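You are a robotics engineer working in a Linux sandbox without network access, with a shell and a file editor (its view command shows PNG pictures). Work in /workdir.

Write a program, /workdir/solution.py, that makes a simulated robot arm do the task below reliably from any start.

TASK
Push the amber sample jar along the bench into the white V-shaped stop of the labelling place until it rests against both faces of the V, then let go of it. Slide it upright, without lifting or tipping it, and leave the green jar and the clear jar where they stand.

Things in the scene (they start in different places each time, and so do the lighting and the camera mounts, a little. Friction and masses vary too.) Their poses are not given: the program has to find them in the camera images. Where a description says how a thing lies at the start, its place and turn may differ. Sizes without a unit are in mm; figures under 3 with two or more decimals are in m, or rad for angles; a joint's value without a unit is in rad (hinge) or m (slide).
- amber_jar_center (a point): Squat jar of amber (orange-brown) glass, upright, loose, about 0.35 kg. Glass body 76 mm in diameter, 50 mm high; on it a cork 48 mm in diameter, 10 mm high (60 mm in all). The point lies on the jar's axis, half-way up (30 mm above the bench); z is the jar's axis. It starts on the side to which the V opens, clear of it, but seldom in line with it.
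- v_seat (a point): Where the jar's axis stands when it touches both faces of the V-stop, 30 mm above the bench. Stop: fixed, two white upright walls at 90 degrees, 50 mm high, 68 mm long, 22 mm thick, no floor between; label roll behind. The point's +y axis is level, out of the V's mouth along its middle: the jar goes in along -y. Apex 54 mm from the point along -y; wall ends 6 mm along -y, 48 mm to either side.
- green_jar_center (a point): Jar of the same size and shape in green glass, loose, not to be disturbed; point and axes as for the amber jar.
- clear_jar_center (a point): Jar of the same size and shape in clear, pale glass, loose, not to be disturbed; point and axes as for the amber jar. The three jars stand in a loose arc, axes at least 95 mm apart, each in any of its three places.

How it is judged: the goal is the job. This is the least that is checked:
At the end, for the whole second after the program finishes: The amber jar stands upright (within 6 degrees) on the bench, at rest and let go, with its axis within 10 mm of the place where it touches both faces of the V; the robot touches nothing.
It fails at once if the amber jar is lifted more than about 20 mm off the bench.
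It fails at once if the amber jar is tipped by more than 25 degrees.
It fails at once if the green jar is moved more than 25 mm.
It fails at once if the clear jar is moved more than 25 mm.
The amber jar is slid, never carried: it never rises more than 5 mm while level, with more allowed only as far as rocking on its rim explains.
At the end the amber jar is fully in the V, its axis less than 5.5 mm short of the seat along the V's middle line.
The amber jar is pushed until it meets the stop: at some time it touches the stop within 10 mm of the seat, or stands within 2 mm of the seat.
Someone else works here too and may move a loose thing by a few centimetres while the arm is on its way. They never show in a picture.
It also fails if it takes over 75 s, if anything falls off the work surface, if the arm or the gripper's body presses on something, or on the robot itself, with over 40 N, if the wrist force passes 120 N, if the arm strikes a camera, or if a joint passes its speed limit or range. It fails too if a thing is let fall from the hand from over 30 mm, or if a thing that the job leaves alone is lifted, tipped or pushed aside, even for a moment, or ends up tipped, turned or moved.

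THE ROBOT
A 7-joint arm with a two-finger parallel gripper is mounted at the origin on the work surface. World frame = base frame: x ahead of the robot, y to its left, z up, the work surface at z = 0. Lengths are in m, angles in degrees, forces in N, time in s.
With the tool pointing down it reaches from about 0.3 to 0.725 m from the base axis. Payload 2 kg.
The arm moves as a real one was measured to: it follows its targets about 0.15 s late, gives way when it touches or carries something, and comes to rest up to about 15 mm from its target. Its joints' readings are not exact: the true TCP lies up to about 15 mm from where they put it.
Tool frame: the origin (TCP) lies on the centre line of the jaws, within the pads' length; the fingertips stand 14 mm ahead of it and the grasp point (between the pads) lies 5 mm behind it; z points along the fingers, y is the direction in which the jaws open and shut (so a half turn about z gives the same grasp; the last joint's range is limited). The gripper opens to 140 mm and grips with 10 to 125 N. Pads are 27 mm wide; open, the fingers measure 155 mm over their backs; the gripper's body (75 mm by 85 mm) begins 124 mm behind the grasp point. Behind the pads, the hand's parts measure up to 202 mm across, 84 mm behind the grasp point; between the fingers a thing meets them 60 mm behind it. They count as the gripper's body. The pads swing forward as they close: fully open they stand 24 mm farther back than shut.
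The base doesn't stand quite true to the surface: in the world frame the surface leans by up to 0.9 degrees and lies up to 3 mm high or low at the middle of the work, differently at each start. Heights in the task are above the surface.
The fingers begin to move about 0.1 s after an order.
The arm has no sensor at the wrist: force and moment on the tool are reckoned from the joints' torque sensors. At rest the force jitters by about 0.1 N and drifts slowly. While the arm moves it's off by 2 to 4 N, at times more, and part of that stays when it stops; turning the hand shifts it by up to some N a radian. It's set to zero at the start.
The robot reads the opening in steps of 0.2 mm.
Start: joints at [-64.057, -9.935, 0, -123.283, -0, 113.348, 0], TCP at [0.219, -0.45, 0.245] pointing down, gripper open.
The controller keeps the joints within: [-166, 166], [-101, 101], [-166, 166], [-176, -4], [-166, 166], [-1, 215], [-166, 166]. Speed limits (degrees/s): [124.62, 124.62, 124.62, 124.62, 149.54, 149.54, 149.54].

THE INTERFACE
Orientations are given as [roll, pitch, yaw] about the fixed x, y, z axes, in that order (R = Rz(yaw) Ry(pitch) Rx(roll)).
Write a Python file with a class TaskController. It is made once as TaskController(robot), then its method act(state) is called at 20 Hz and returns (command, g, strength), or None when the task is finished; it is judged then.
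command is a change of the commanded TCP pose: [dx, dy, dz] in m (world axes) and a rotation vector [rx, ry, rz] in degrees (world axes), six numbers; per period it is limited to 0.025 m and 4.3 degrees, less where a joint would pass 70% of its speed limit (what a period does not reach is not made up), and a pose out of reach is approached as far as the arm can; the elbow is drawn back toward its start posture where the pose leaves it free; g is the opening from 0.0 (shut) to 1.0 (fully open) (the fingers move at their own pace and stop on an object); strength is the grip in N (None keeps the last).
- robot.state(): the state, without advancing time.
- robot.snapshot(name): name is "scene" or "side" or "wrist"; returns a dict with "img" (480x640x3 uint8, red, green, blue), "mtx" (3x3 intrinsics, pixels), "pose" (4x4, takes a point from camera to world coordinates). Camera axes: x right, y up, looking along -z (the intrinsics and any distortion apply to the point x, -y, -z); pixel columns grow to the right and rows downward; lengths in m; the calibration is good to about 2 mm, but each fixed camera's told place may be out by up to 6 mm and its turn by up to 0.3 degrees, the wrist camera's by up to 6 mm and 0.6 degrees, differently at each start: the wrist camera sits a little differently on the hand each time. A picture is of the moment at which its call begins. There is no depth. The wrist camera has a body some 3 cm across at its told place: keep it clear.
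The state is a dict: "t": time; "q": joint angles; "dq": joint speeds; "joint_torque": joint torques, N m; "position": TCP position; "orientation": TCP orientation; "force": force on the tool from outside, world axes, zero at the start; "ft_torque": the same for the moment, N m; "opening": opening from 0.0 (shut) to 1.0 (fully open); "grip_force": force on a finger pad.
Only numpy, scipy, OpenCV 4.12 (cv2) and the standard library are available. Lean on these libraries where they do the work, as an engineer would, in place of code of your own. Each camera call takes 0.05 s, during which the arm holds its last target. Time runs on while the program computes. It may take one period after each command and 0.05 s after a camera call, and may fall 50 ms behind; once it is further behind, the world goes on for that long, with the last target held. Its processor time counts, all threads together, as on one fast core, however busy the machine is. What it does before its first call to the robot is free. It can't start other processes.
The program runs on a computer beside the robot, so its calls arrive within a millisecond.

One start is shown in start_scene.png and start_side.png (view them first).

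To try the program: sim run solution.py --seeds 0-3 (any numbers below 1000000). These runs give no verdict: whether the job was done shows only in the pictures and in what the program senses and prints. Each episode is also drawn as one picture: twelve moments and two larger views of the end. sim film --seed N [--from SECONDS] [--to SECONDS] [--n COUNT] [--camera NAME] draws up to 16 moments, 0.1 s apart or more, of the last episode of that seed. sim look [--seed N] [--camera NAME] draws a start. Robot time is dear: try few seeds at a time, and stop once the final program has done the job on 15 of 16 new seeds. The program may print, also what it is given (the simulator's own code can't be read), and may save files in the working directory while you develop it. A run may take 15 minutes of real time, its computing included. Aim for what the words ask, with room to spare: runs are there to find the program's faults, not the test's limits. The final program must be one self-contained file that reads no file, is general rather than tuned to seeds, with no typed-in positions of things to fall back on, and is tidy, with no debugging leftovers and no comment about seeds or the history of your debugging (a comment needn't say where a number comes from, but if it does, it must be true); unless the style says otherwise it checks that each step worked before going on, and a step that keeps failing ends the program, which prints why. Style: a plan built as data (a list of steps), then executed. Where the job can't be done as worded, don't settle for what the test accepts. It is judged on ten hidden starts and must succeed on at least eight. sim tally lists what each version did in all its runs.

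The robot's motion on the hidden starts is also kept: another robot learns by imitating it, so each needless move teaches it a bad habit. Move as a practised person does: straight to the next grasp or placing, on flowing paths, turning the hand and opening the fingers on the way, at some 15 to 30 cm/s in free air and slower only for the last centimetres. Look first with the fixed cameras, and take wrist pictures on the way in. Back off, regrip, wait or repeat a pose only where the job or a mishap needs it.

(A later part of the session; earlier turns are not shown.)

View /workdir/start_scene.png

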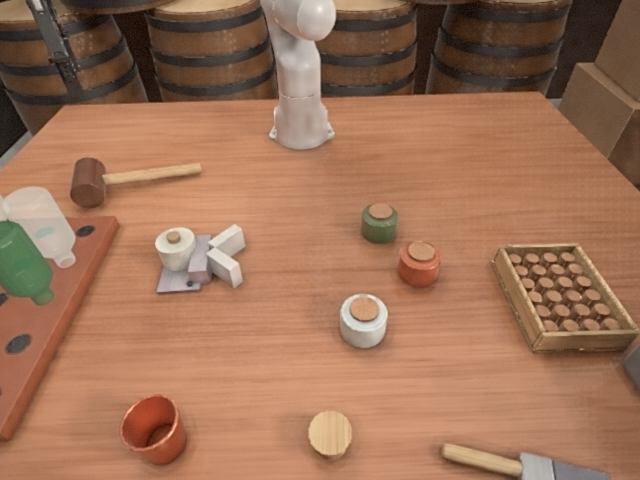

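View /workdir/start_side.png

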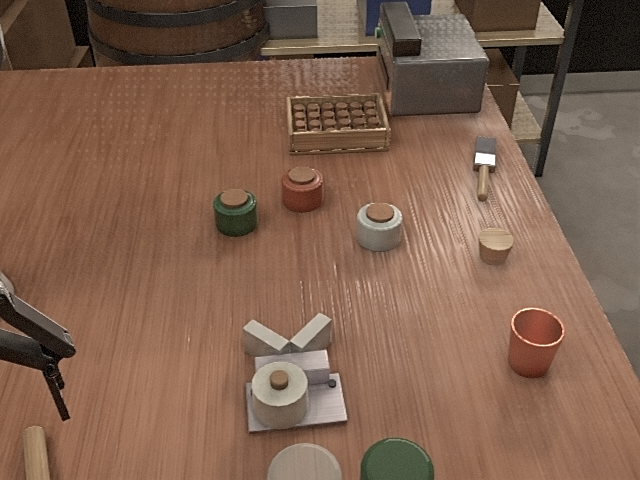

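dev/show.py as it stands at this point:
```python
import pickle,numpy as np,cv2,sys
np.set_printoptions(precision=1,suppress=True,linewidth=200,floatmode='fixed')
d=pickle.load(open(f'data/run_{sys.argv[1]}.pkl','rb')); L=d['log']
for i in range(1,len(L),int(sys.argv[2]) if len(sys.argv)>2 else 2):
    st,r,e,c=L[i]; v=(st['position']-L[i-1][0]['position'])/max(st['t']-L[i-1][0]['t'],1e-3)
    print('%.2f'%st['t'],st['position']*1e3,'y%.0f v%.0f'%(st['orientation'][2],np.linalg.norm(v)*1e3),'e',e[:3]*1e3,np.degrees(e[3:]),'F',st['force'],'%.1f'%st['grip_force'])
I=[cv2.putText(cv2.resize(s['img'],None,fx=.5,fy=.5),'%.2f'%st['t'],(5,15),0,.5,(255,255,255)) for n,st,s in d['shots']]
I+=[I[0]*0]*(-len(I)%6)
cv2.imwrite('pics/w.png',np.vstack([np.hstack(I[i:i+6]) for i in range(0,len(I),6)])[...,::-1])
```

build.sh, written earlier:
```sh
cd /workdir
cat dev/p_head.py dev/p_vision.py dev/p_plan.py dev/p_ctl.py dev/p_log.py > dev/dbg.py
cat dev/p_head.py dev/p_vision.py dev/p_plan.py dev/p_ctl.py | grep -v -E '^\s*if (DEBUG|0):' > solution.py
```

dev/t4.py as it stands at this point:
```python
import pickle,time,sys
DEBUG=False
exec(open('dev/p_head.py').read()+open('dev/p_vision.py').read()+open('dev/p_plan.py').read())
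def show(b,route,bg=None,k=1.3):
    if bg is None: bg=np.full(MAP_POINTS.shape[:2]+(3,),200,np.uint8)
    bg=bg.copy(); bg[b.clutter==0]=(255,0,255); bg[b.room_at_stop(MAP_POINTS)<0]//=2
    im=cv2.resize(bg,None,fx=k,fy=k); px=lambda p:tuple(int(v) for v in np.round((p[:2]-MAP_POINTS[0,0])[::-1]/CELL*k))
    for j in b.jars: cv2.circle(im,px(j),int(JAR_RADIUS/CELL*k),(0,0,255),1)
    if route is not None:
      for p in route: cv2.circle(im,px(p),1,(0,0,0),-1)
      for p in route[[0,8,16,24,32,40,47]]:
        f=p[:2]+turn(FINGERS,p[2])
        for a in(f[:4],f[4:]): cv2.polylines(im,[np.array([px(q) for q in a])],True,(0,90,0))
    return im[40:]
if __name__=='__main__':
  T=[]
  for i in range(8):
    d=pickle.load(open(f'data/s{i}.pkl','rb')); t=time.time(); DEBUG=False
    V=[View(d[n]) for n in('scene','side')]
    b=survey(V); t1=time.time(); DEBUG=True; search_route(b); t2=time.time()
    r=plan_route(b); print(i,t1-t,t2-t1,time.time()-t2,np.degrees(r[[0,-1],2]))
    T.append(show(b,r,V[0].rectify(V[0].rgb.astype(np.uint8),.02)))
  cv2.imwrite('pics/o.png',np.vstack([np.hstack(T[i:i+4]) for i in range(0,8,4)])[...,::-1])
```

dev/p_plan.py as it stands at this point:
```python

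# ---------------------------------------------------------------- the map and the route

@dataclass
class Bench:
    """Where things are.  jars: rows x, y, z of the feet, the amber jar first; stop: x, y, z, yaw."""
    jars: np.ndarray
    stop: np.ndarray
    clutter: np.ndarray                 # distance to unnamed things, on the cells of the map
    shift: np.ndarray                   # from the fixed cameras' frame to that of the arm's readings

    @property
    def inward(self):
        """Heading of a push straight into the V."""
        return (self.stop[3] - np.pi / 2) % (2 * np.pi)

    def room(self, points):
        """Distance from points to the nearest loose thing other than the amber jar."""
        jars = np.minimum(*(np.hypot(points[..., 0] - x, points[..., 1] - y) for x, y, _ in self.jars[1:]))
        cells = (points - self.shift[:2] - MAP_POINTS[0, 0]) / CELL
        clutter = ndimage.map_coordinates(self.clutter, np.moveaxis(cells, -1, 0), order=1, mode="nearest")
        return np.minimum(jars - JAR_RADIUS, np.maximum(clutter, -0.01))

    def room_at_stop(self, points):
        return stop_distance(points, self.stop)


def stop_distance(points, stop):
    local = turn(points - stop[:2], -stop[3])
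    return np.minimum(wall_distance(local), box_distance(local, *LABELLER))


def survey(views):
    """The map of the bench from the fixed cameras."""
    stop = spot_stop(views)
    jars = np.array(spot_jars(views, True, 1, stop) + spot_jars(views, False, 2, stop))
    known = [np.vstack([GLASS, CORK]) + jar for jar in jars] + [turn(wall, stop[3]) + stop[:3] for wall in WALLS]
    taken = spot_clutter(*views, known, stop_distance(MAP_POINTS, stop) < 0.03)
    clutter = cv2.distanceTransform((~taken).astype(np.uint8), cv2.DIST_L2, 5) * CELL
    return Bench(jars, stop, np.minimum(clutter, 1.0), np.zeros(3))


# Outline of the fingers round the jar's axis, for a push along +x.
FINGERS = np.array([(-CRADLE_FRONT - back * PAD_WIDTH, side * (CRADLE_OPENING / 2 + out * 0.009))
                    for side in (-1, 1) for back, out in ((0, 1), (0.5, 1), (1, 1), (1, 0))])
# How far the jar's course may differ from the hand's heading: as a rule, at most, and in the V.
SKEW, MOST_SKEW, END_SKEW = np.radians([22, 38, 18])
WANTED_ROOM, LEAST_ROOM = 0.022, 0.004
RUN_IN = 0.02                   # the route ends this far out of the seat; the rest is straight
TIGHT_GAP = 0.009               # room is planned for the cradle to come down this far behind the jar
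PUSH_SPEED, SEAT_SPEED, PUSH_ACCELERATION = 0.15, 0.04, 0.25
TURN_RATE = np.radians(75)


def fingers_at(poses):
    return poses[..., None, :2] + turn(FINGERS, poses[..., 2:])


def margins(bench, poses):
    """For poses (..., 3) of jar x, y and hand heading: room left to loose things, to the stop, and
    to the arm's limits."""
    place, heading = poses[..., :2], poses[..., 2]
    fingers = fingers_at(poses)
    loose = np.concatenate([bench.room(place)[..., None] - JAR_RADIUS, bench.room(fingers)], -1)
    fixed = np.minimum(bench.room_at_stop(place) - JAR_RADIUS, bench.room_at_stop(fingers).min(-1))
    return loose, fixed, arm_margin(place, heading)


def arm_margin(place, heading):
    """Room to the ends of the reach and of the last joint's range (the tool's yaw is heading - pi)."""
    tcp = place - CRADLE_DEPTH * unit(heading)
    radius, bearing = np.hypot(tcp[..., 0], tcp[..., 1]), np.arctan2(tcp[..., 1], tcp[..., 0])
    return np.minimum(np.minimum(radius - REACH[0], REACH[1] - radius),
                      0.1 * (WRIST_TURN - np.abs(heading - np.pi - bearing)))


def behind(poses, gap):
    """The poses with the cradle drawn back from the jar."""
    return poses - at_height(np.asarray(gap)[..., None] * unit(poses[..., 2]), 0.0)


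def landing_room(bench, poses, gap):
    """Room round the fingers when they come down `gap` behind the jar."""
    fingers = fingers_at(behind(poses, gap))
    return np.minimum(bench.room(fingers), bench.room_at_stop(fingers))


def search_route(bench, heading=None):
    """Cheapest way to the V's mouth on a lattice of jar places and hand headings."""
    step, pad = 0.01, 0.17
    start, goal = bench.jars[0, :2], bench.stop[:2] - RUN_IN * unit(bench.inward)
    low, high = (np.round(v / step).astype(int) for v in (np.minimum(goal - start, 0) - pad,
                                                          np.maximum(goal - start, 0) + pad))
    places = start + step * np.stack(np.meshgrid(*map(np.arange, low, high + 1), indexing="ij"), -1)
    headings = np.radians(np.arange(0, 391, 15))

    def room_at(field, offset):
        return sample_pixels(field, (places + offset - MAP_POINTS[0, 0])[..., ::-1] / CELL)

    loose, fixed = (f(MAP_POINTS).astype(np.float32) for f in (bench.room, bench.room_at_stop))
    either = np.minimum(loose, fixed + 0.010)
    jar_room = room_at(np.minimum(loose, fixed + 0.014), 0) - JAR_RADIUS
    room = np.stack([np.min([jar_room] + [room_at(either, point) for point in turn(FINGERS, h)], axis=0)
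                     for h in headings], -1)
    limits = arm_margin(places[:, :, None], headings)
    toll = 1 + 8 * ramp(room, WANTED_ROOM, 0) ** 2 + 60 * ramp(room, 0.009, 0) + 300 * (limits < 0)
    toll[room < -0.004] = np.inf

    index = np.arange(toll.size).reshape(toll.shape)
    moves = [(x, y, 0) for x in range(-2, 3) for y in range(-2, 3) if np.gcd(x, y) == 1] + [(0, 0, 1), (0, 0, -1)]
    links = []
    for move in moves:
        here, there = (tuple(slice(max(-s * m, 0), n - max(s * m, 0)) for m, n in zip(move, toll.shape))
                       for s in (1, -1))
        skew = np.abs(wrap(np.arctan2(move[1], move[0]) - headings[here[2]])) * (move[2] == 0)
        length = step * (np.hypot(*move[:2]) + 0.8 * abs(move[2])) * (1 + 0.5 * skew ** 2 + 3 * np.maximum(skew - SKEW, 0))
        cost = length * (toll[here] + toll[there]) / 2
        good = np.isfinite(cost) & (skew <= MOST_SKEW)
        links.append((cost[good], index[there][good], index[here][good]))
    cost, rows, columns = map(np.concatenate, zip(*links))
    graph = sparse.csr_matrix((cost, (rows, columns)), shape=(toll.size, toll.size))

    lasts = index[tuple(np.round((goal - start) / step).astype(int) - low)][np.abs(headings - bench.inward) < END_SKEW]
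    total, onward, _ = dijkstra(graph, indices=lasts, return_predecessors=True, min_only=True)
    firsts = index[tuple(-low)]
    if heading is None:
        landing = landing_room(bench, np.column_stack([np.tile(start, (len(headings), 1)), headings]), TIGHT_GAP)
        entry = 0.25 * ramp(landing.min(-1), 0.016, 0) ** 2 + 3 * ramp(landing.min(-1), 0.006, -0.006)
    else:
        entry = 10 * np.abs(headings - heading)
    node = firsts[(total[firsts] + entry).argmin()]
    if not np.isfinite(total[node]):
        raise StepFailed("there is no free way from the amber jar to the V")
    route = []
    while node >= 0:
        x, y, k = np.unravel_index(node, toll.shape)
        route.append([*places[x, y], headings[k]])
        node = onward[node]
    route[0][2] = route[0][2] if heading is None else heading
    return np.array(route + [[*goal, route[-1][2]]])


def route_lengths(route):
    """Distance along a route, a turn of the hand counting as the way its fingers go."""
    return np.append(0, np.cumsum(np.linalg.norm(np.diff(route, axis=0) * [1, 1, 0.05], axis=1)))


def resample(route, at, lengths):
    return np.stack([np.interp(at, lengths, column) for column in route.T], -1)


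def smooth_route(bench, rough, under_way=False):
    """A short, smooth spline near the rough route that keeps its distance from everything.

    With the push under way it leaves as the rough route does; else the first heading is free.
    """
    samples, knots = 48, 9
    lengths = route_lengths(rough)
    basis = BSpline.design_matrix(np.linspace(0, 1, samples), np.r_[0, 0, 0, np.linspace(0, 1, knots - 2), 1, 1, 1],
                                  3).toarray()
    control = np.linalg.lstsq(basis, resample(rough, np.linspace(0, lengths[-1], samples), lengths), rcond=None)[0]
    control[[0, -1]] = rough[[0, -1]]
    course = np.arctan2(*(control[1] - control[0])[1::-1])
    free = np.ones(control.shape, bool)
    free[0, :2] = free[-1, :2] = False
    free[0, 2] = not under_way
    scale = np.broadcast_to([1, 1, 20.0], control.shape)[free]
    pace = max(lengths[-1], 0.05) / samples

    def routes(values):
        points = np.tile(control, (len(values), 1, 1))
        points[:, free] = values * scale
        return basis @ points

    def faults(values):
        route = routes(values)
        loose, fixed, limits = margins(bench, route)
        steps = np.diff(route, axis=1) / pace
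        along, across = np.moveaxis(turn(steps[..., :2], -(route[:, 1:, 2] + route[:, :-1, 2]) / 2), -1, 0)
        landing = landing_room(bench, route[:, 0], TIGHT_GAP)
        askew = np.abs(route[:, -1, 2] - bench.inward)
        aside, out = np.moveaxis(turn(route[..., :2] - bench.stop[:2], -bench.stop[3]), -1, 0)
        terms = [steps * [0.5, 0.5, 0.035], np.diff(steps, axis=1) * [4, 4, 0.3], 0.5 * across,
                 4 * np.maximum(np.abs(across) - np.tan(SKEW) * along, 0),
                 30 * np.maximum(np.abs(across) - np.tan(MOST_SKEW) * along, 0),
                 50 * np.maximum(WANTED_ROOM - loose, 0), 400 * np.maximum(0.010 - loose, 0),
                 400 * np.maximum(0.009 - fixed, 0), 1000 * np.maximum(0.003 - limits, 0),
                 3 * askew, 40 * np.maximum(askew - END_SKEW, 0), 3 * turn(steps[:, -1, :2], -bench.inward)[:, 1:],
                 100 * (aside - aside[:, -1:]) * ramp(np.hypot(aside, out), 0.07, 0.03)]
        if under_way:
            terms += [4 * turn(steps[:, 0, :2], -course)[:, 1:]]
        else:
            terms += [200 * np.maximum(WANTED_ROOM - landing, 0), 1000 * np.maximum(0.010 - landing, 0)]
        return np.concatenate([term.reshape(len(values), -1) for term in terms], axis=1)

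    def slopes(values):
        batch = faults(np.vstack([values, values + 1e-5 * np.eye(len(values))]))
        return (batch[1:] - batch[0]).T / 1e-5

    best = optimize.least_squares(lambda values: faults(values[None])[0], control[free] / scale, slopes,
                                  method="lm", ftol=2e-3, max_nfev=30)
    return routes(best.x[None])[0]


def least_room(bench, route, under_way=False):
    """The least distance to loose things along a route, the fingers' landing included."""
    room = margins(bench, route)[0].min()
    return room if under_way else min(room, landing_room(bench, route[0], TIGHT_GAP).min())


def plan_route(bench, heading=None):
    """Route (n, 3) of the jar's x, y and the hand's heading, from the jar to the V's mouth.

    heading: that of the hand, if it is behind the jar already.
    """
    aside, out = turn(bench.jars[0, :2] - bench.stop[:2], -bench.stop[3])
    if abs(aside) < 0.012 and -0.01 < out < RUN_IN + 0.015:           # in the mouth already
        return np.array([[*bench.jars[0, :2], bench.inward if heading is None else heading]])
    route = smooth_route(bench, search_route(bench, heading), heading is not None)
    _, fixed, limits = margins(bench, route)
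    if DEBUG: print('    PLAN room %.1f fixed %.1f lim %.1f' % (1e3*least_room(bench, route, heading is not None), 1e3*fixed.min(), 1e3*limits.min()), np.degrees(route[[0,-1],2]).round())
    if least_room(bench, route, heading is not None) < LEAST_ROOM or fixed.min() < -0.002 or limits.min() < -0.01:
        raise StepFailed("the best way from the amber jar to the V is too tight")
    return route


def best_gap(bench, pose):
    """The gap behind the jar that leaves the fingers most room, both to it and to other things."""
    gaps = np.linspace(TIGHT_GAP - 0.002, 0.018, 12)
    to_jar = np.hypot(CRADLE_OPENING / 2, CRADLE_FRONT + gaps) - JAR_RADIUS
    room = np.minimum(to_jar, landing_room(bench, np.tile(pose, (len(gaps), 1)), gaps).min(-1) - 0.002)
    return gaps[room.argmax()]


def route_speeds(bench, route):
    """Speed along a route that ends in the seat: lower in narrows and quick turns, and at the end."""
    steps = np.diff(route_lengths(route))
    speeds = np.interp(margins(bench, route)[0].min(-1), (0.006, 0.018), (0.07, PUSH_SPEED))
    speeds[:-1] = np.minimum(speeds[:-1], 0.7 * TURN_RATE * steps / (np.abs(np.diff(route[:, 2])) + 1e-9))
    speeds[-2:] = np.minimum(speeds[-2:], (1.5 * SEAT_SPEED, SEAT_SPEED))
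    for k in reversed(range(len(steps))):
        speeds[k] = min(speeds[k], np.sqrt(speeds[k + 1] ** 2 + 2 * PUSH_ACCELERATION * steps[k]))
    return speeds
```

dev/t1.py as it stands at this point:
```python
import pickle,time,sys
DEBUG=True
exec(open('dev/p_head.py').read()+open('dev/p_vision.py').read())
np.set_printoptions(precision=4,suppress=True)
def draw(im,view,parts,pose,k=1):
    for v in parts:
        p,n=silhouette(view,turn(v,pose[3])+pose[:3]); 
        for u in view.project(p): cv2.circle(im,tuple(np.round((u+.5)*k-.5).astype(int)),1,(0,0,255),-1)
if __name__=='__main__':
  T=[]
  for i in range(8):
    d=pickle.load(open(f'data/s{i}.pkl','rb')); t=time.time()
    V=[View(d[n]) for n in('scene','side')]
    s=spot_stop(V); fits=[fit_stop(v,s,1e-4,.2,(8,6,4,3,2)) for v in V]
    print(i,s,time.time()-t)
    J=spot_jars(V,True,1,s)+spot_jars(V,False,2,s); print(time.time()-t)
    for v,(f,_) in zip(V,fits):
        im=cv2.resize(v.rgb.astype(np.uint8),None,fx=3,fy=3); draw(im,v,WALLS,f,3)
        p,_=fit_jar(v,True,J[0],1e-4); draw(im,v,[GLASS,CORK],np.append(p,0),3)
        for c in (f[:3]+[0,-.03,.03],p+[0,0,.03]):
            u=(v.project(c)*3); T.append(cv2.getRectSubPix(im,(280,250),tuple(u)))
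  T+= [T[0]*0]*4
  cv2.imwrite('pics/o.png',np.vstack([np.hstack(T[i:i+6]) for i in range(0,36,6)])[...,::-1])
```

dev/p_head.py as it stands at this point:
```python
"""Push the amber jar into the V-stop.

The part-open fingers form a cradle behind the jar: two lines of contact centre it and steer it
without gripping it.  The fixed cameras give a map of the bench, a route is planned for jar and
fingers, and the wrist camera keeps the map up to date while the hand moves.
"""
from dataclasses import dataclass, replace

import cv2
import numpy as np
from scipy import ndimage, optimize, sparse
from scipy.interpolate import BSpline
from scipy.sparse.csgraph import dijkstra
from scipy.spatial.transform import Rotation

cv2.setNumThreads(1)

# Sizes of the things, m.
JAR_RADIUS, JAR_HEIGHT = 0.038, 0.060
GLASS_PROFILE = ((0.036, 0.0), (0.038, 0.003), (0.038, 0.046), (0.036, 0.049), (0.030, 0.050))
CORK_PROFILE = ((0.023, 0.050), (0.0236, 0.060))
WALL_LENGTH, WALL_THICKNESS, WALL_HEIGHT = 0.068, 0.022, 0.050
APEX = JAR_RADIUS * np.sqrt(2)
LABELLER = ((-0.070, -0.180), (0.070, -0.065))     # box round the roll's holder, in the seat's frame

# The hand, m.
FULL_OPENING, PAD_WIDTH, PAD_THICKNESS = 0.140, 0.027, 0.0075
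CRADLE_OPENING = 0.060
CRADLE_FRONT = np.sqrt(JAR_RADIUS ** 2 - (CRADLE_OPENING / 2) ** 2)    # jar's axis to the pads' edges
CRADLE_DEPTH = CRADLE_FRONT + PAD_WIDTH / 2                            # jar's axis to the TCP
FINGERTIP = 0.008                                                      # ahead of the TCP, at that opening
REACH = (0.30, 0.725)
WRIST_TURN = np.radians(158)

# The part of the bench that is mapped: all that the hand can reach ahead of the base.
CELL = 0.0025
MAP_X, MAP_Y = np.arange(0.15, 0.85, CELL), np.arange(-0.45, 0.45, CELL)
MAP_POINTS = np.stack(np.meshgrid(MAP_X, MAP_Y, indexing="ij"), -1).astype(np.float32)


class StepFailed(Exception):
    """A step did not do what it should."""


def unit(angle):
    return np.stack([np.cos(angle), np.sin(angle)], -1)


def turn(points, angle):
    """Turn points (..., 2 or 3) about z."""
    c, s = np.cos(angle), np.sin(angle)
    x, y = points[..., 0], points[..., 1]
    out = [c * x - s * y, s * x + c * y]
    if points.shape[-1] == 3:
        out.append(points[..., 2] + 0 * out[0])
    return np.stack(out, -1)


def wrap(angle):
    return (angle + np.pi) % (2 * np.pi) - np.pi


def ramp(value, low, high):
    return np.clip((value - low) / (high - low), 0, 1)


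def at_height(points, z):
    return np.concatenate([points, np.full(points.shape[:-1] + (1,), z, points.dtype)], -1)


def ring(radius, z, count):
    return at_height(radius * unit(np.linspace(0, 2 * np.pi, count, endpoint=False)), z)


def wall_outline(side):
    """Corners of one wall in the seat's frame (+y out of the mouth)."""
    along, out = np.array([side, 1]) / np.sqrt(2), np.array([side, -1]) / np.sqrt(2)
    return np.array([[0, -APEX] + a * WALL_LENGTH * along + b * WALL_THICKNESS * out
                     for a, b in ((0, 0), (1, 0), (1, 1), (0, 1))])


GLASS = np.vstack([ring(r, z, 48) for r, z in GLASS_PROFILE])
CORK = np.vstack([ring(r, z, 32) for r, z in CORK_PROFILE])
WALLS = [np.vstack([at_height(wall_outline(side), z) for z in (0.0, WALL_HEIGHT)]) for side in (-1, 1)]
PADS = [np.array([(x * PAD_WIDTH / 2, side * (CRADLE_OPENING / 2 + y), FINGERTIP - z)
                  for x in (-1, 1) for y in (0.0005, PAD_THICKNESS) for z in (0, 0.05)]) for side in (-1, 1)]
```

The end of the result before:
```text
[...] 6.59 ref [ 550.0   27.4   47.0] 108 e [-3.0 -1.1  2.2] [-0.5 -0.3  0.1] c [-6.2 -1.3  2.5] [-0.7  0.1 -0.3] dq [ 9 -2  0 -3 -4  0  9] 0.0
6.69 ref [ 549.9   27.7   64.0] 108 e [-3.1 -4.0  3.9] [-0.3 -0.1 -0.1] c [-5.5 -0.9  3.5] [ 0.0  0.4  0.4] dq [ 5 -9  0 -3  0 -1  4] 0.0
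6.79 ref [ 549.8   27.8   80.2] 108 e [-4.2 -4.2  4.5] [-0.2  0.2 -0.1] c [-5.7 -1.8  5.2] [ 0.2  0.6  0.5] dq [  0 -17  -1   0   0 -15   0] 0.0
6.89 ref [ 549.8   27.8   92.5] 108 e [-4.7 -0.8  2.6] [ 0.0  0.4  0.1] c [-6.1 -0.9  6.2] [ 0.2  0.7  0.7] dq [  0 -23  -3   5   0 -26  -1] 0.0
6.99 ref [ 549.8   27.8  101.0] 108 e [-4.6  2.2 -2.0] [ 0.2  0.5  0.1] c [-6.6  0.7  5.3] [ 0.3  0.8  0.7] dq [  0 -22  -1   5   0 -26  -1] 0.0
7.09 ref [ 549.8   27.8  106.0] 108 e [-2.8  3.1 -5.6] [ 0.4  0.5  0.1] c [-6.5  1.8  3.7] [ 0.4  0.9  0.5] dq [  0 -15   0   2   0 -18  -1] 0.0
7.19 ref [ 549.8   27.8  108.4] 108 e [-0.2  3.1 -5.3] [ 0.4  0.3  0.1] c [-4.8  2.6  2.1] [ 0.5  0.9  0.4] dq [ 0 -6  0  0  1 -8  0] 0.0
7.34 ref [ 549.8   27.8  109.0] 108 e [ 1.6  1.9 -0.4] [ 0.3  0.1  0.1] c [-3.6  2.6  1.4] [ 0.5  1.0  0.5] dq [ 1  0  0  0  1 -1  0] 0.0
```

```bash
cd /workdir; python3 - <<'E'
s=open('dev/p_plan.py').read()
s=s.replace("    steps = np.diff(route_lengths(route))\n","    steps = np.diff(route_lengths(route)) + 1e-6\n")
s=s.replace('''    if least_room(bench, route, heading is not None) < LEAST_ROOM or fixed''','''    needed = min(LEAST_ROOM, bench.room(route[0, None, :2])[0] - JAR_RADIUS - 0.001)      # it may start closer than that
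    if least_room(bench, route, heading is not None) < needed or fixed''')
open('dev/p_plan.py','w').write(s)
s=open('dev/p_head.py').read()
s=s.replace("REACH = (0.30, 0.725)","REACH = (0.30, 0.74)                                                   # with the hand low over the bench")
open('dev/p_head.py','w').write(s)
E
sh dev/build.sh; sim run dev/dbg.py --seeds 100,102,104,106,107 > data/o2.txt; python3 dev/sum.py data/o2.txt; tail -7 data/o2.txt
```

```text
seed 100: ran (10.09 s, 0.14 s of it while the program computed)  {'wrist_N': 14.12, 'joint_speed': 0.33}
    PLAN room 11.4 fixed 14.1 lim 94.8 [311. 250.]
    RESHAPE 12.1 -> 9.1
    short 0.4 lead 12.2
    final 0.1
    Done: the amber jar stands in the V.
     23d9eb {'look': 0.0, 'reach_behind': 0.24, 'push': 3.94, 'seat': 6.94, 'let_go': 7.54, 'confirm': 8.74} err land 1.5 push-lat 2.7 lift-lat 4.9 minroom 11.6 q7 103
     pads [4.2 0.5 1.4] [0.8 0.2 0.5] ['0.60', '0.48', '0.52', '0.48', '0.51'] slips ['[ 1.1 -6. ]', '[-0.3  0.2]', '[-0.3  0.3]', '[-0.3  0.5]', '[0.  0.7]']
     amber l 0.81 f 0.40 stop f ['0.35', '0.62', '0.78', '0.63']
seed 102: ran (11.5 s, 0.2 s of it while the program computed)  {'wrist_N': 12.79, 'joint_speed': 0.34}; upsets: ['amber_jar was moved 26 mm at 2.8 s']
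    PLAN room 20.4 fixed 14.1 lim 76.0 [268. 258.]
    PLAN room 20.4 fixed 14.1 lim 82.0 [265. 258.]
    short 0.5 lead 9.7
    final 0.3
    Done: the amber jar stands in the V.
     a5fcb4 {'look': 0.0, 'reach_behind': 0.25, 'push': 4.45, 'seat': 8.1, 'let_go': 8.95, 'confirm': 10.15} err land 3.4 push-lat 2.0 lift-lat 3.3 minroom 18.5 q7 98
     pads [-3.6  0.7  0.5] [0.2 2.3 0.2] ['0.32', '0.41', '0.43', '0.35', '0.29'] slips ['[-3.3 -1.2]', '[-0.3  1.6]', '[-0.5  1.6]', '[-0.6  1.7]', '[-0.3  2. ]', '[0.  2.1]']
     amber l 0.83 f 0.46 stop f ['0.74', '0.79', '0.67']
seed 104: ran (10.46 s, 0.16 s of it while the program computed)  {'wrist_N': 8.16, 'joint_speed': 0.46}
    PLAN room 20.1 fixed 14.1 lim 3.0 [230. 262.]
    short 1.4 lead 7.5
    final 1.2
    Done: the amber jar stands in the V.
     0148db {'look': 0.0, 'reach_behind': 0.26, 'push': 4.46, 'seat': 7.31, 'let_go': 7.96, 'confirm': 9.11} err land 2.9 push-lat 2.8 lift-lat 3.4 minroom 20.4 q7 85
     pads [3.8 1.4 0.9] [0.1 0.1 0.3] ['0.45', '0.51', '0.46', '0.38', '0.42'] slips ['[-4.3 -3.7]', '[-0.1 -0.1]', '[ 0.  -0.2]', '[ 0.1 -0.2]', '[ 0.  -0.2]']
     amber l 0.71 f 0.43 stop f ['0.65', '0.37', '0.79', '0.70']
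seed 106: ran (12.37 s, 0.17 s of it while the program computed)  {'wrist_N': 8.92, 'joint_speed': 0.51}
    PLAN room 5.6 fixed 6.6 lim 2.8 [241. 304.]
    short 0.1 lead 8.2
    final 0.7
    Done: the amber jar stands in the V.
     93f06d {'look': 0.0, 'reach_behind': 0.28, 'push': 4.33, 'seat': 8.78, 'let_go': 9.47, 'confirm': 11.03} err land 3.1 push-lat 2.0 lift-lat 4.1 minroom 5.4 q7 157
     pads [0.3 0.  0.2] [0.2 0.1 0.1] ['0.57', '0.52', '0.54', '0.43', '0.51'] slips ['[-2.  -1.1]', '[-1.2 -0.3]', '[-1.1 -0.5]', '[-0.6 -0.5]', '[-0.3 -0.7]', '[-0.2 -0.6]', '[-0.3 -0.3]', '[-0.3 -0.4]', '[-0.2 -0.8]']
     amber l 0.64 f 0.29 stop f ['0.04', '0.69', '0.69', '0.67', '0.69']
seed 107: ran (9.11 s, 0.21 s of it while the program computed)  {'wrist_N': 10.19, 'joint_speed': 0.4}
    PLAN room 32.4 fixed 14.1 lim 2.9 [341. 307.]
    short 0.4 lead 7.4
    final 0.4
    Done: the amber jar stands in the V.
     0d25b4 {'look': 0.0, 'reach_behind': 0.31, 'push': 4.26, 'seat': 5.96, 'let_go': 6.61, 'confirm': 7.76} err land 1.6 push-lat 2.5 lift-lat 5.2 minroom 31.9 q7 157
     pads [-0.5 -1.1  1. ] [0.3 0.8 0.7] ['0.57', '0.61', '0.53', '0.24', '0.45'] slips ['[ 2.3 -3.7]', '[-0.9  0.5]', '[-1.   0.8]', '[-0.7  1.2]']
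     amber l 0.82 f 0.52 stop f ['0.55', '0.62', '0.73', '0.77', '0.69', '0.72']
    log 0d25b4
seed 100 drawn, picture: /workdir/pics/film_23_100.png
seed 102 drawn, picture: /workdir/pics/film_23_102.png
seed 104 drawn, picture: /workdir/pics/film_23_104.png
seed 106 drawn, picture: /workdir/pics/film_23_106.png
seed 107 drawn, picture: /workdir/pics/film_23_107.png
5 run
```

```bash
cd /workdir; sim tally; python3 dev/show.py 93f06d 4 | tail -38; cat > dev/t11.py <<'E'
import sys; sys.path.insert(0,'dev')
from t4 import *
T=[]
for h in sys.argv[1:]:
    d=pickle.load(open(f'data/run_{h}.pkl','rb')); V=[View(s[2]) for s in d['shots'][:2]]; b=survey(V)
    try: r=plan_route(b)
    except StepFailed: r=None
    T.append(show(b,r,V[0].rectify(V[0].rgb.astype(np.uint8),.02),k=1.7))
T+=[T[0]*0]*(-len(T)%3)
cv2.imwrite('pics/o.png',np.vstack([np.hstack(T[i:i+3]) for i in range(0,len(T),3)])[...,::-1])
E
python3 dev/t11.py 23d9eb a5fcb4 0148db 93f06d 0d25b4
```

View /workdir/pics/o.png

View /workdir/pics/w.png

```text
version 1, dev/snap.py: 8 runs, on seeds 0-7; peak wrist force 0 N, highest fall 0 mm, largest shift of a thing to be left alone 0 mm
version 2, dev/exp.py: 1 runs, on seeds 6; peak wrist force 7 N, highest fall 0 mm, largest shift of a thing to be left alone 0 mm
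version 3, dev/dbg.py: 1 runs, on seeds 2; peak wrist force 11 N, highest fall 0 mm, largest shift of a thing to be left alone 0 mm
version 4, dev/dbg.py: 2 runs, on seeds 4,7; peak wrist force 15 N, highest fall 0 mm, largest shift of a thing to be left alone 0 mm
version 5, dev/dbg.py: 4 runs, on seeds 0-1,3,5; peak wrist force 17 N, highest fall 0 mm, largest shift of a thing to be left alone 0 mm
version 6, dev/dbg.py: 2 runs, on seeds 1,5; peak wrist force 16 N, highest fall 0 mm, largest shift of a thing to be left alone 0 mm
version 7, dev/dbg.py: 5 runs, on seeds 100,102,104,106-107; peak wrist force 14 N, highest fall 0 mm, largest shift of a thing to be left alone 0 mm
The program as it stands hasn't run.
2.77 [468.1 122.7 186.2] y61 v256 e [ 1.2 -1.0 -1.1] [-0.3 -0.2 -0.4] F [-3.3 -5.5 -1.0] 0.0
3.02 [497.3 185.2 172.0] y61 v295 e [ 0.1  0.5 -0.8] [ 0.0 -0.0 -0.3] F [-3.9 -6.0  3.9] 0.0
3.27 [528.5 249.0 155.4] y61 v291 e [-0.9 -1.8 -0.6] [-0.3  0.1 -0.2] F [-2.7 -6.6  2.9] 0.0
3.52 [555.4 297.8 132.5] y61 v197 e [-1.7 -4.0  2.0] [-0.7  0.3 -0.0] F [-1.3 -4.8  0.2] 0.0
3.77 [567.3 316.4 112.6] y61 v78 e [-2.5 -1.1  2.6] [-0.1  0.1  0.1] F [-1.4 -5.4  1.3] 0.0
4.03 [563.8 316.6  95.3] y61 v101 e [ 2.7  2.2 -2.6] [ 0.7 -0.4  0.1] F [-1.7 -6.9  0.1] 0.0
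4.28 [565.0 316.6  60.0] y61 v160 e [1.5 2.7 0.5] [ 0.3 -0.2  0.2] F [-3.5 -4.9  3.5] 0.0
4.47 [565.5 319.2  36.1] y61 v79 e [0.5 0.4 3.1] [ 0.1 -0.2  0.1] F [-0.4 -5.4  1.5] 0.0
4.67 [564.1 317.1  31.9] y61 v32 e [-1.1 -1.8  1.0] [ 0.0  0.0 -0.2] F [-1.2 -5.7  0.7] 0.0
4.92 [553.1 299.8  31.3] y61 v113 e [-2.4 -3.0  1.1] [-0.1 -0.0 -0.0] F [-1.3 -4.3  0.2] 0.4
5.12 [534.1 278.2  31.6] y60 v166 e [-1.0 -2.2  0.8] [ 0.1 -0.1 -0.3] F [-0.6 -5.1  1.3] 0.4
5.33 [512.6 252.9  32.9] y60 v161 e [-0.2 -0.2 -0.4] [ 0.1 -0.1 -0.2] F [-3.0 -3.0  1.0] 0.4
5.58 [485.9 225.3  33.0] y62 v144 e [ 0.1 -0.1 -0.5] [ 0.1  0.0 -0.1] F [-2.2 -5.5  0.7] 0.4
5.78 [465.1 204.6  32.6] y66 v152 e [-0.1 -0.5 -0.2] [ 0.0  0.1 -0.1] F [-2.3 -2.8  2.5] 0.4
5.97 [443.4 181.5  32.3] y72 v159 e [-0.1  0.3  0.0] [ 0.1 -0.0 -0.1] F [-2.1 -4.9  1.9] 0.4
6.22 [418.1 151.5  32.4] y83 v143 e [ 0.4  1.3 -0.1] [0.2 0.0 0.2] F [-1.2 -4.8 -1.2] 0.4
6.42 [404.0 129.7  32.1] y94 v116 e [ 0.5  2.3 -0.3] [0.2 0.0 0.5] F [-1.4 -4.8  0.4] 0.4
6.67 [393.7 107.5  31.9] y107 v93 e [ 0.4  1.5 -0.1] [0.1 0.0 0.2] F [-1.2 -6.5  0.9] 0.4
6.88 [389.6  91.1  31.7] y118 v79 e [ 0.7  0.2 -0.1] [-0.1 -0.0  0.2] F [-0.7 -7.4  2.7] 0.4
7.08 [389.8  73.6  31.5] y128 v92 e [ 0.8 -1.1 -0.6] [-0.1 -0.1  0.1] F [-1.1 -5.9  1.9] 0.5
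7.33 [398.9  48.4  31.9] y142 v132 e [ 1.2 -1.8 -1.2] [-0.1  0.1  0.0] F [-0.2 -4.3 -0.1] 0.4
7.53 [416.6  26.8  31.7] y151 v152 e [ 0.3 -0.2 -1.2] [-0.1  0.2  0.4] F [ 1.0 -3.9  0.8] 0.5
7.78 [445.3   7.1  30.9] y157 v115 e [ 0.0  2.0 -0.8] [0.2 0.0 0.2] F [ 2.3 -5.9  1.8] 0.9
8.03 [472.2   0.1  30.5] y156 v111 e [ 0.2  0.5 -0.5] [ 0.0 -0.0  0.0] F [ 1.0 -6.0  2.9] 0.8
8.28 [493.1  -1.5  29.9] y149 v78 e [-0.2  0.8 -0.2] [-0.0 -0.0 -0.0] F [ 2.6 -4.5  2.2] 0.9
8.47 [504.6   0.4  29.4] y140 v47 e [-0.7  2.8  0.2] [-0.0  0.0 -0.3] F [ 1.9 -6.0  2.7] 0.4
8.72 [510.9  10.3  28.3] y126 v49 e [-1.7  0.8  1.3] [ 0.0  0.1 -1.0] F [-1.1 -5.4  0.9] 0.0
8.93 [512.5   6.2  29.2] y125 v53 e [-0.8 -3.1  0.3] [ 0.0  0.1 -1.3] F [ 0.2 -6.2  0.2] 1.0
9.12 [513.7  -5.9  29.4] y124 v57 e [ 0.0 -0.3  0.1] [0.0 0.1 0.7] F [-0.6 -6.6  1.5] 0.4
9.32 [514.4  -9.3  29.4] y124 v4 e [ 1.5 -4.3  0.1] [-0.1 -0.1  0.4] F [-1.4 -0.9  2.3] 2.5
9.57 [514.3  -9.8  29.5] y124 v1 e [  4.1 -12.9  -0.0] [-0.6 -0.4  0.1] F [-2.1  2.2  2.2] 4.4
9.78 [512.3  -7.8  28.9] y124 v33 e [-0.5 -2.2  0.6] [-0.5 -0.1  0.3] F [ 2.3 -6.4  1.5] 0.3
9.97 [501.7   1.2  28.5] y124 v59 e [3.5 2.0 2.7] [-0.1 -0.4  0.2] F [ 1.4 -7.4  1.1] 0.0
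10.18 [505.1   6.5  42.1] y124 v84 e [-0.9 -1.3  0.5] [-0.1  0.3  0.1] F [ 3.5 -7.2  0.8] 0.0
10.38 [505.1   6.6  56.3] y124 v59 e [-0.9 -1.5 -1.2] [-0.1  0.1 -0.0] F [ 1.3 -8.2  0.2] 0.0
10.57 [504.1   5.0  66.3] y125 v52 e [0.1 0.1 0.7] [-0.1 -0.0 -0.0] F [ 1.9 -7.3  0.7] 0.0
10.78 [504.9   5.1  84.3] y124 v123 e [-0.6  0.1  1.9] [-0.0 -0.1  0.0] F [ 3.4 -6.1 -0.2] 0.0
10.97 [505.2   6.0 107.5] y124 v88 e [-1.0 -0.9 -2.8] [-0.2  0.2  0.0] F [-0.3 -7.9  1.7] 0.0
```

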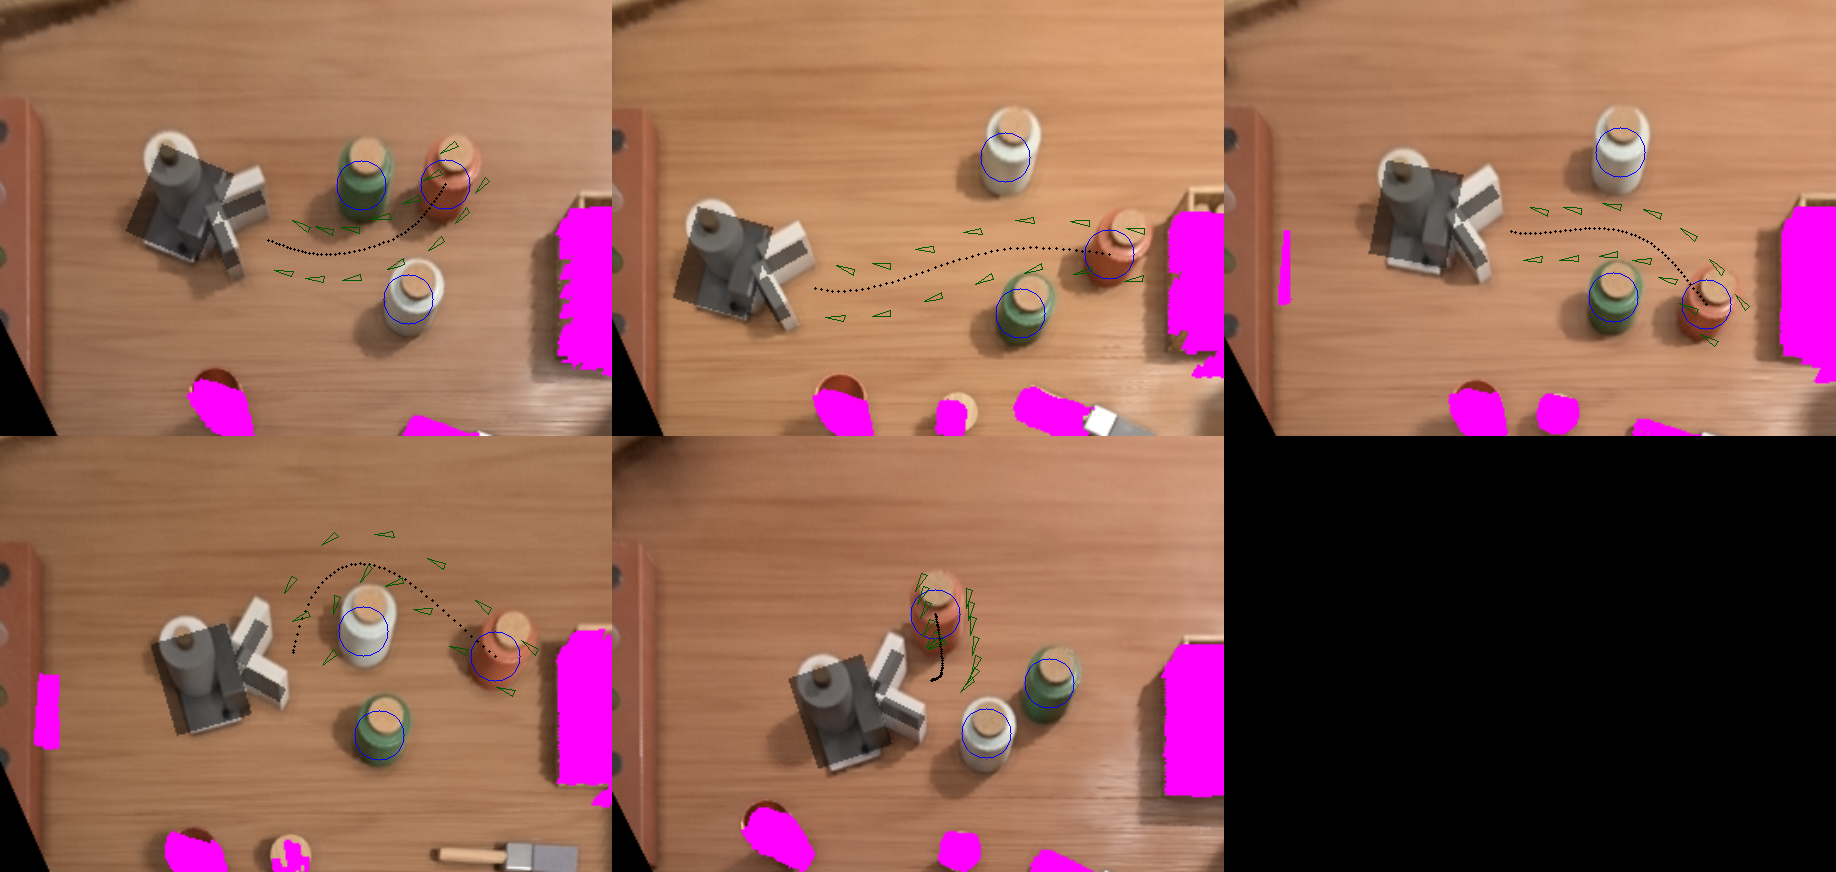

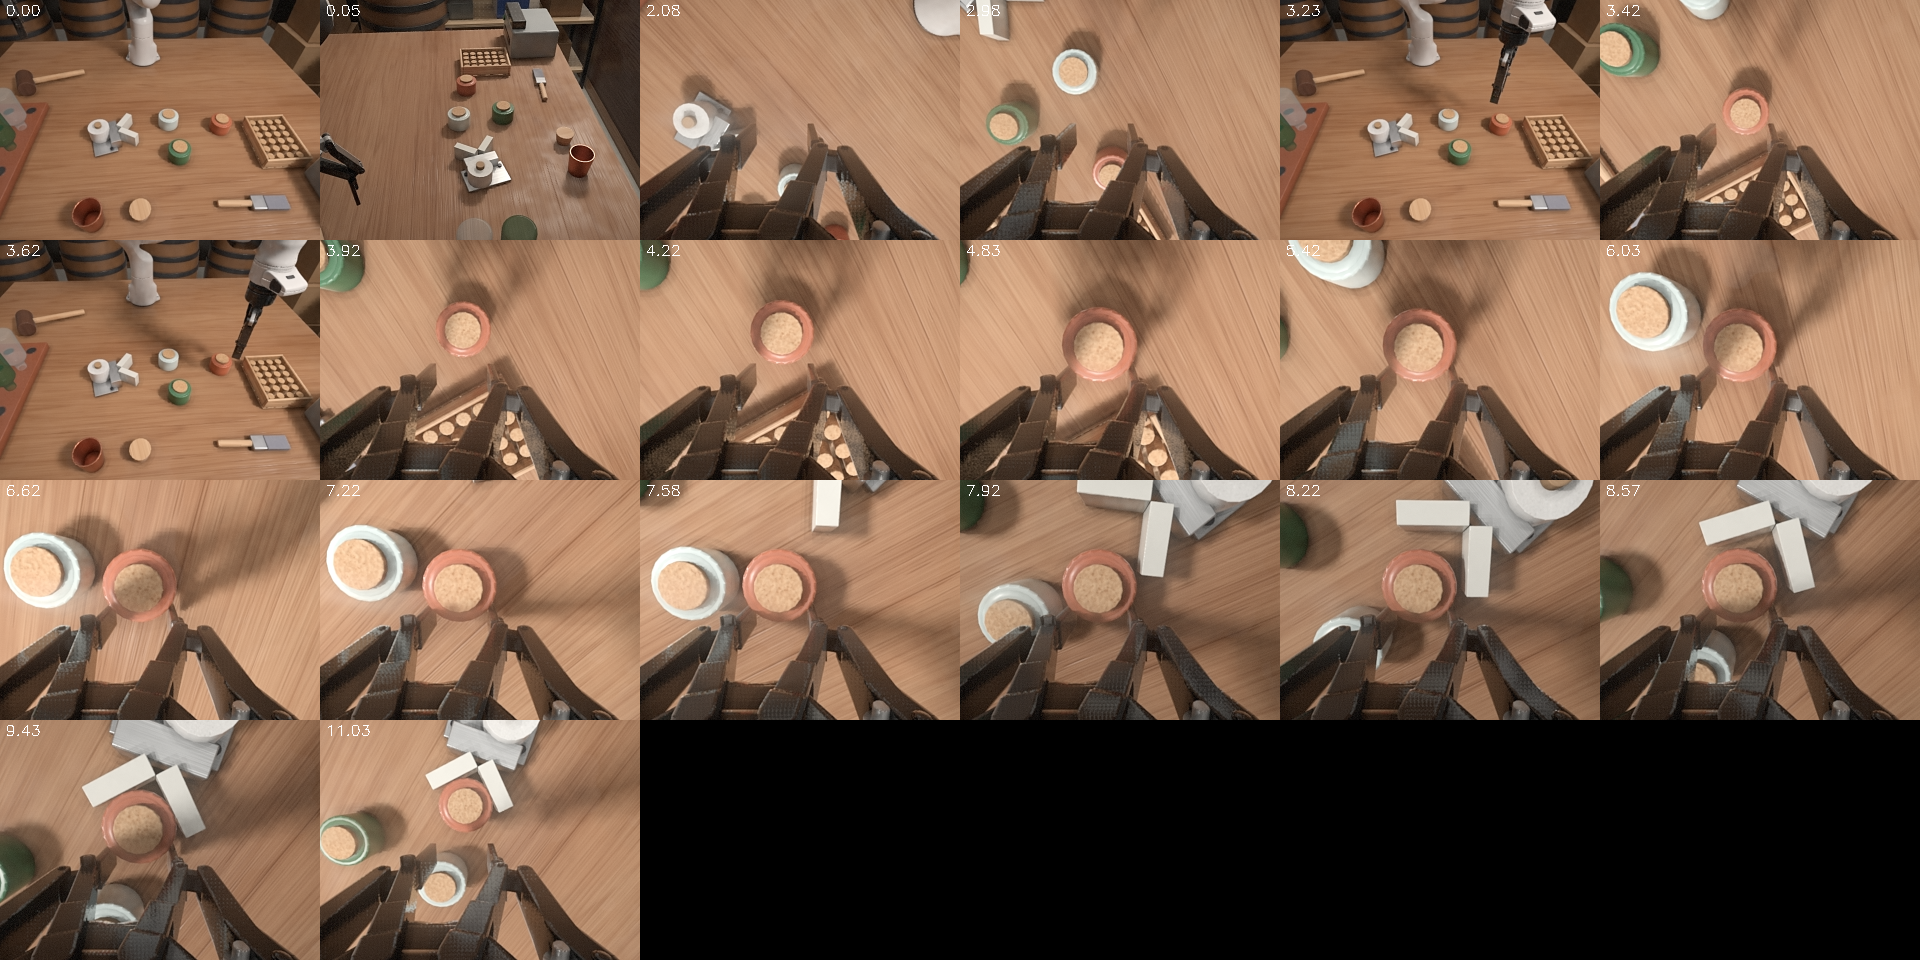

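```bash
cd /workdir; awk '/seed 102: /,/seed 104: /' data/o2.txt | head -48; cat > dev/t12.py <<'E'
import sys,glob; sys.path.insert(0,'.')
import pickle,numpy as np,solution as S,cv2
np.set_printoptions(precision=1,suppress=True,linewidth=200)
for f in sorted(glob.glob('data/run_*.pkl')+glob.glob('data/old/*')):
    out=[]
    for n,st,s in pickle.load(open(f,'rb'))['shots'][:9]:
        if n!='wrist' or st['position'][2]<.045: continue
        v=S.View(s); v.pose=np.linalg.inv(S.tool_pose(st))@v.pose; parts=[(p,-1) for p in S.PADS]
        p,fo=S.fit_outline(v,v.grey,parts,S.slide_outline(v,v.grey,parts,np.zeros(4),.01),(.005,.005,.002,1e-4),(4,2,2)); out.append('%s %.2f'%(p[:2]*1e3,fo))
    print(f[-10:-4],*out,sep=' | ')
E
python3 dev/t12.py
```

```text
seed 102: ran (11.5 s, 0.2 s of it while the program computed)
  peaks (forces smoothed over 0.04 s; joint_speed as a share of its limit): {'wrist_N': 12.79, 'joint_speed': 0.34}; upsets: ['amber_jar was moved 26 mm at 2.8 s']
  printed:
    0.00 look
      0.00 scene
      0.05 side
    [[0.5819, 0.2809, -0.0], [0.6697, 0.1506, -0.0], [0.4399, 0.1284, -0.0]] [ 0.6269 -0.1701 -0.     -0.2717] [ 0.0036 -0.0045  0.    ]
        PLAN room 20.4 fixed 14.1 lim 76.0 [268. 258.]
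    0.25 reach_behind
      2.10 wrist
        pads [-3.5  0.7  0.7  0. ] f0.32
      3.00 wrist
        pads [-3.6  1.1  0.7  0. ] f0.41
        jar True [562.  289.5   0.7] [-19.9   8.7   0.7] l0.83 f0.54
        jar False [677.8 149.3  -3.3] [ 8.2 -1.3 -3.3] l0.99 f0.81
        jar False [447.4 124.4  -0.3] [ 7.6 -4.  -0.3] l1.00 f0.99
        PLAN room 20.4 fixed 14.1 lim 82.0 [265. 258.]
      3.35 scene
        jar True [555.4 294.4  -0. ] [ 4.6 -1.  -0. ] l0.92 f0.54
        jar False [666.  154.9  -0. ] [-0.7 -0.3 -0. ] l0.91 f0.70
        jar False [435.8 133.    0. ] [-0.5  2.7  0. ] l0.84 f0.75
      3.55 wrist
        pads [-3.8  1.   0.5  0. ] f0.43
        jar True [565.7 288.3  -2.4] [ 3.8 -1.2 -3. ] l0.92 f0.74
        jar False [681.4 148.7  -1.7] [ 3.5 -0.7  1.6] l1.00 f0.60
      3.75 scene
        jar True [555.6 295.4  -0. ] [ 4.7  0.4 -0. ] l0.93 f0.46
        jar False [666.  154.8  -0. ] [-0.6 -0.6 -0. ] l0.92 f0.71
        jar False [435.7 132.8   0. ] [-0.5  2.6  0. ] l0.85 f0.75
      4.05 wrist
        pads [-3.6 -3.7  0.3 -0. ] f0.35
        jar True [566.6 288.9  -4.4] [ 0.8  0.6 -2. ] l0.85 f0.80
      4.35 wrist
        pads [-4.2 -3.8  0.2 -0. ] f0.29
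        jar True [566.4 289.9  -5.1] [-0.2  0.9 -0.8] l0.87 f0.79
    4.45 push
      4.95 wrist
        jar True [565.6 290.   -4.8] [-0.8  0.1  0.3] l0.87 f0.69
        slip [-3.3 -1.2] room 20.9
      5.55 wrist
        jar True [574.4 206.1  -5.2] [-0.3  1.6 -0.3] l0.94 f0.77
        jar False [678.8 151.3  -3.1] [-3.2  1.1  1.4] l1.00 f0.52
        jar False [448.8 126.   -1.2] [-3.   1.   2.5] l0.90 f0.57
        slip [-0.3  1.6] room 19.5
      6.15 wrist
        jar True [588.8 117.4  -6. ] [-0.5  1.6 -0.8] l0.99 f0.83
        jar False [675.9 151.5  -4. ] [-2.9  0.2 -0.8] l0.78 f0.64
        jar False [445.9 125.3  -2.5] [-2.9 -0.8 -1.2] l0.85 f0.70
08eb68 | [-3.5 -1.4] 0.52 | [-5.  -3.5] 0.23 | [-4.7 -1.6] 0.39 | [-4.5 -1.6] 0.42 | [-4.6 -2.3] 0.30
141cd8 | [-0.8 -0. ] 0.44 | [-1.9  0.4] 0.45 | [-0.7 -0. ] 0.47 | [-1.   0.3] 0.46 | [-1.5 -0.2] 0.40
7a7fb2 | [3.6 4.2] 0.48 | [3.6 4.1] 0.40 | [4.1 4. ] 0.38 | [3.6 3.2] 0.32 | [3.2 4.3] 0.30
7b5af9 | [ 4.9 -1.2] 0.58 | [ 3.9 -1. ] 0.40 | [ 4.8 -1.4] 0.52 | [ 4.7 -1.4] 0.55
c0097e | [ 5.5 -1. ] 0.50 | [ 8.4 -1.6] 0.35 | [ 5.2 -1.1] 0.42 | [ 4.1 -0.5] 0.38 | [ 5. -1.] 0.35
daa68d | [2.  1.8] 0.40 | [2.  1.6] 0.47 | [2.1 1.7] 0.44 | [2.  1.6] 0.47 | [2.  1.6] 0.46
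e0b515 | [1.2 0.2] 0.50 | [1.1 0.3] 0.47 | [0.8 0.3] 0.59 | [0.8 0.3] 0.55 | [0.9 0.3] 0.54
0148db | [3.9 1.4] 0.45 | [3.6 1.5] 0.51 | [4.  1.4] 0.46 | [3.8 1.3] 0.38 | [3.8 1.4] 0.42
08eb68 | [-3.5 -1.4] 0.53 | [-3.7 -1.4] 0.41 | [-4.3 -1.4] 0.38 | [-4.7 -1.5] 0.43 | [-4.4 -1.5] 0.45
0d25b4 | [-0.7 -0.7] 0.57 | [-0.8 -0.8] 0.61 | [ 0.1 -1.1] 0.53 | [-0.5 -2.8] 0.24 | [-0.4 -1.8] 0.45
23d9eb | [4.2 0.8] 0.60 | [2.4 0.9] 0.48 | [4.4 0.5] 0.52 | [4.2 0.5] 0.48 | [4.3 0.5] 0.51
7a7fb2 | [3.4 4.3] 0.51 | [3.7 4.2] 0.40 | [4. 4.] 0.45 | [3.8 3.4] 0.30 | [3.1 4.3] 0.30
93f06d | [-0.1  0. ] 0.57 | [ 0.2 -0.1] 0.52 | [0.3 0. ] 0.54 | [ 0.5 -0.2] 0.43 | [ 0.3 -0. ] 0.51
a5fcb4 | [-3.5  0.7] 0.32 | [-3.6  1.1] 0.41 | [-3.8  1. ] 0.43 | [-3.6 -3.7] 0.35 | [-4.2 -3.8] 0.29
```

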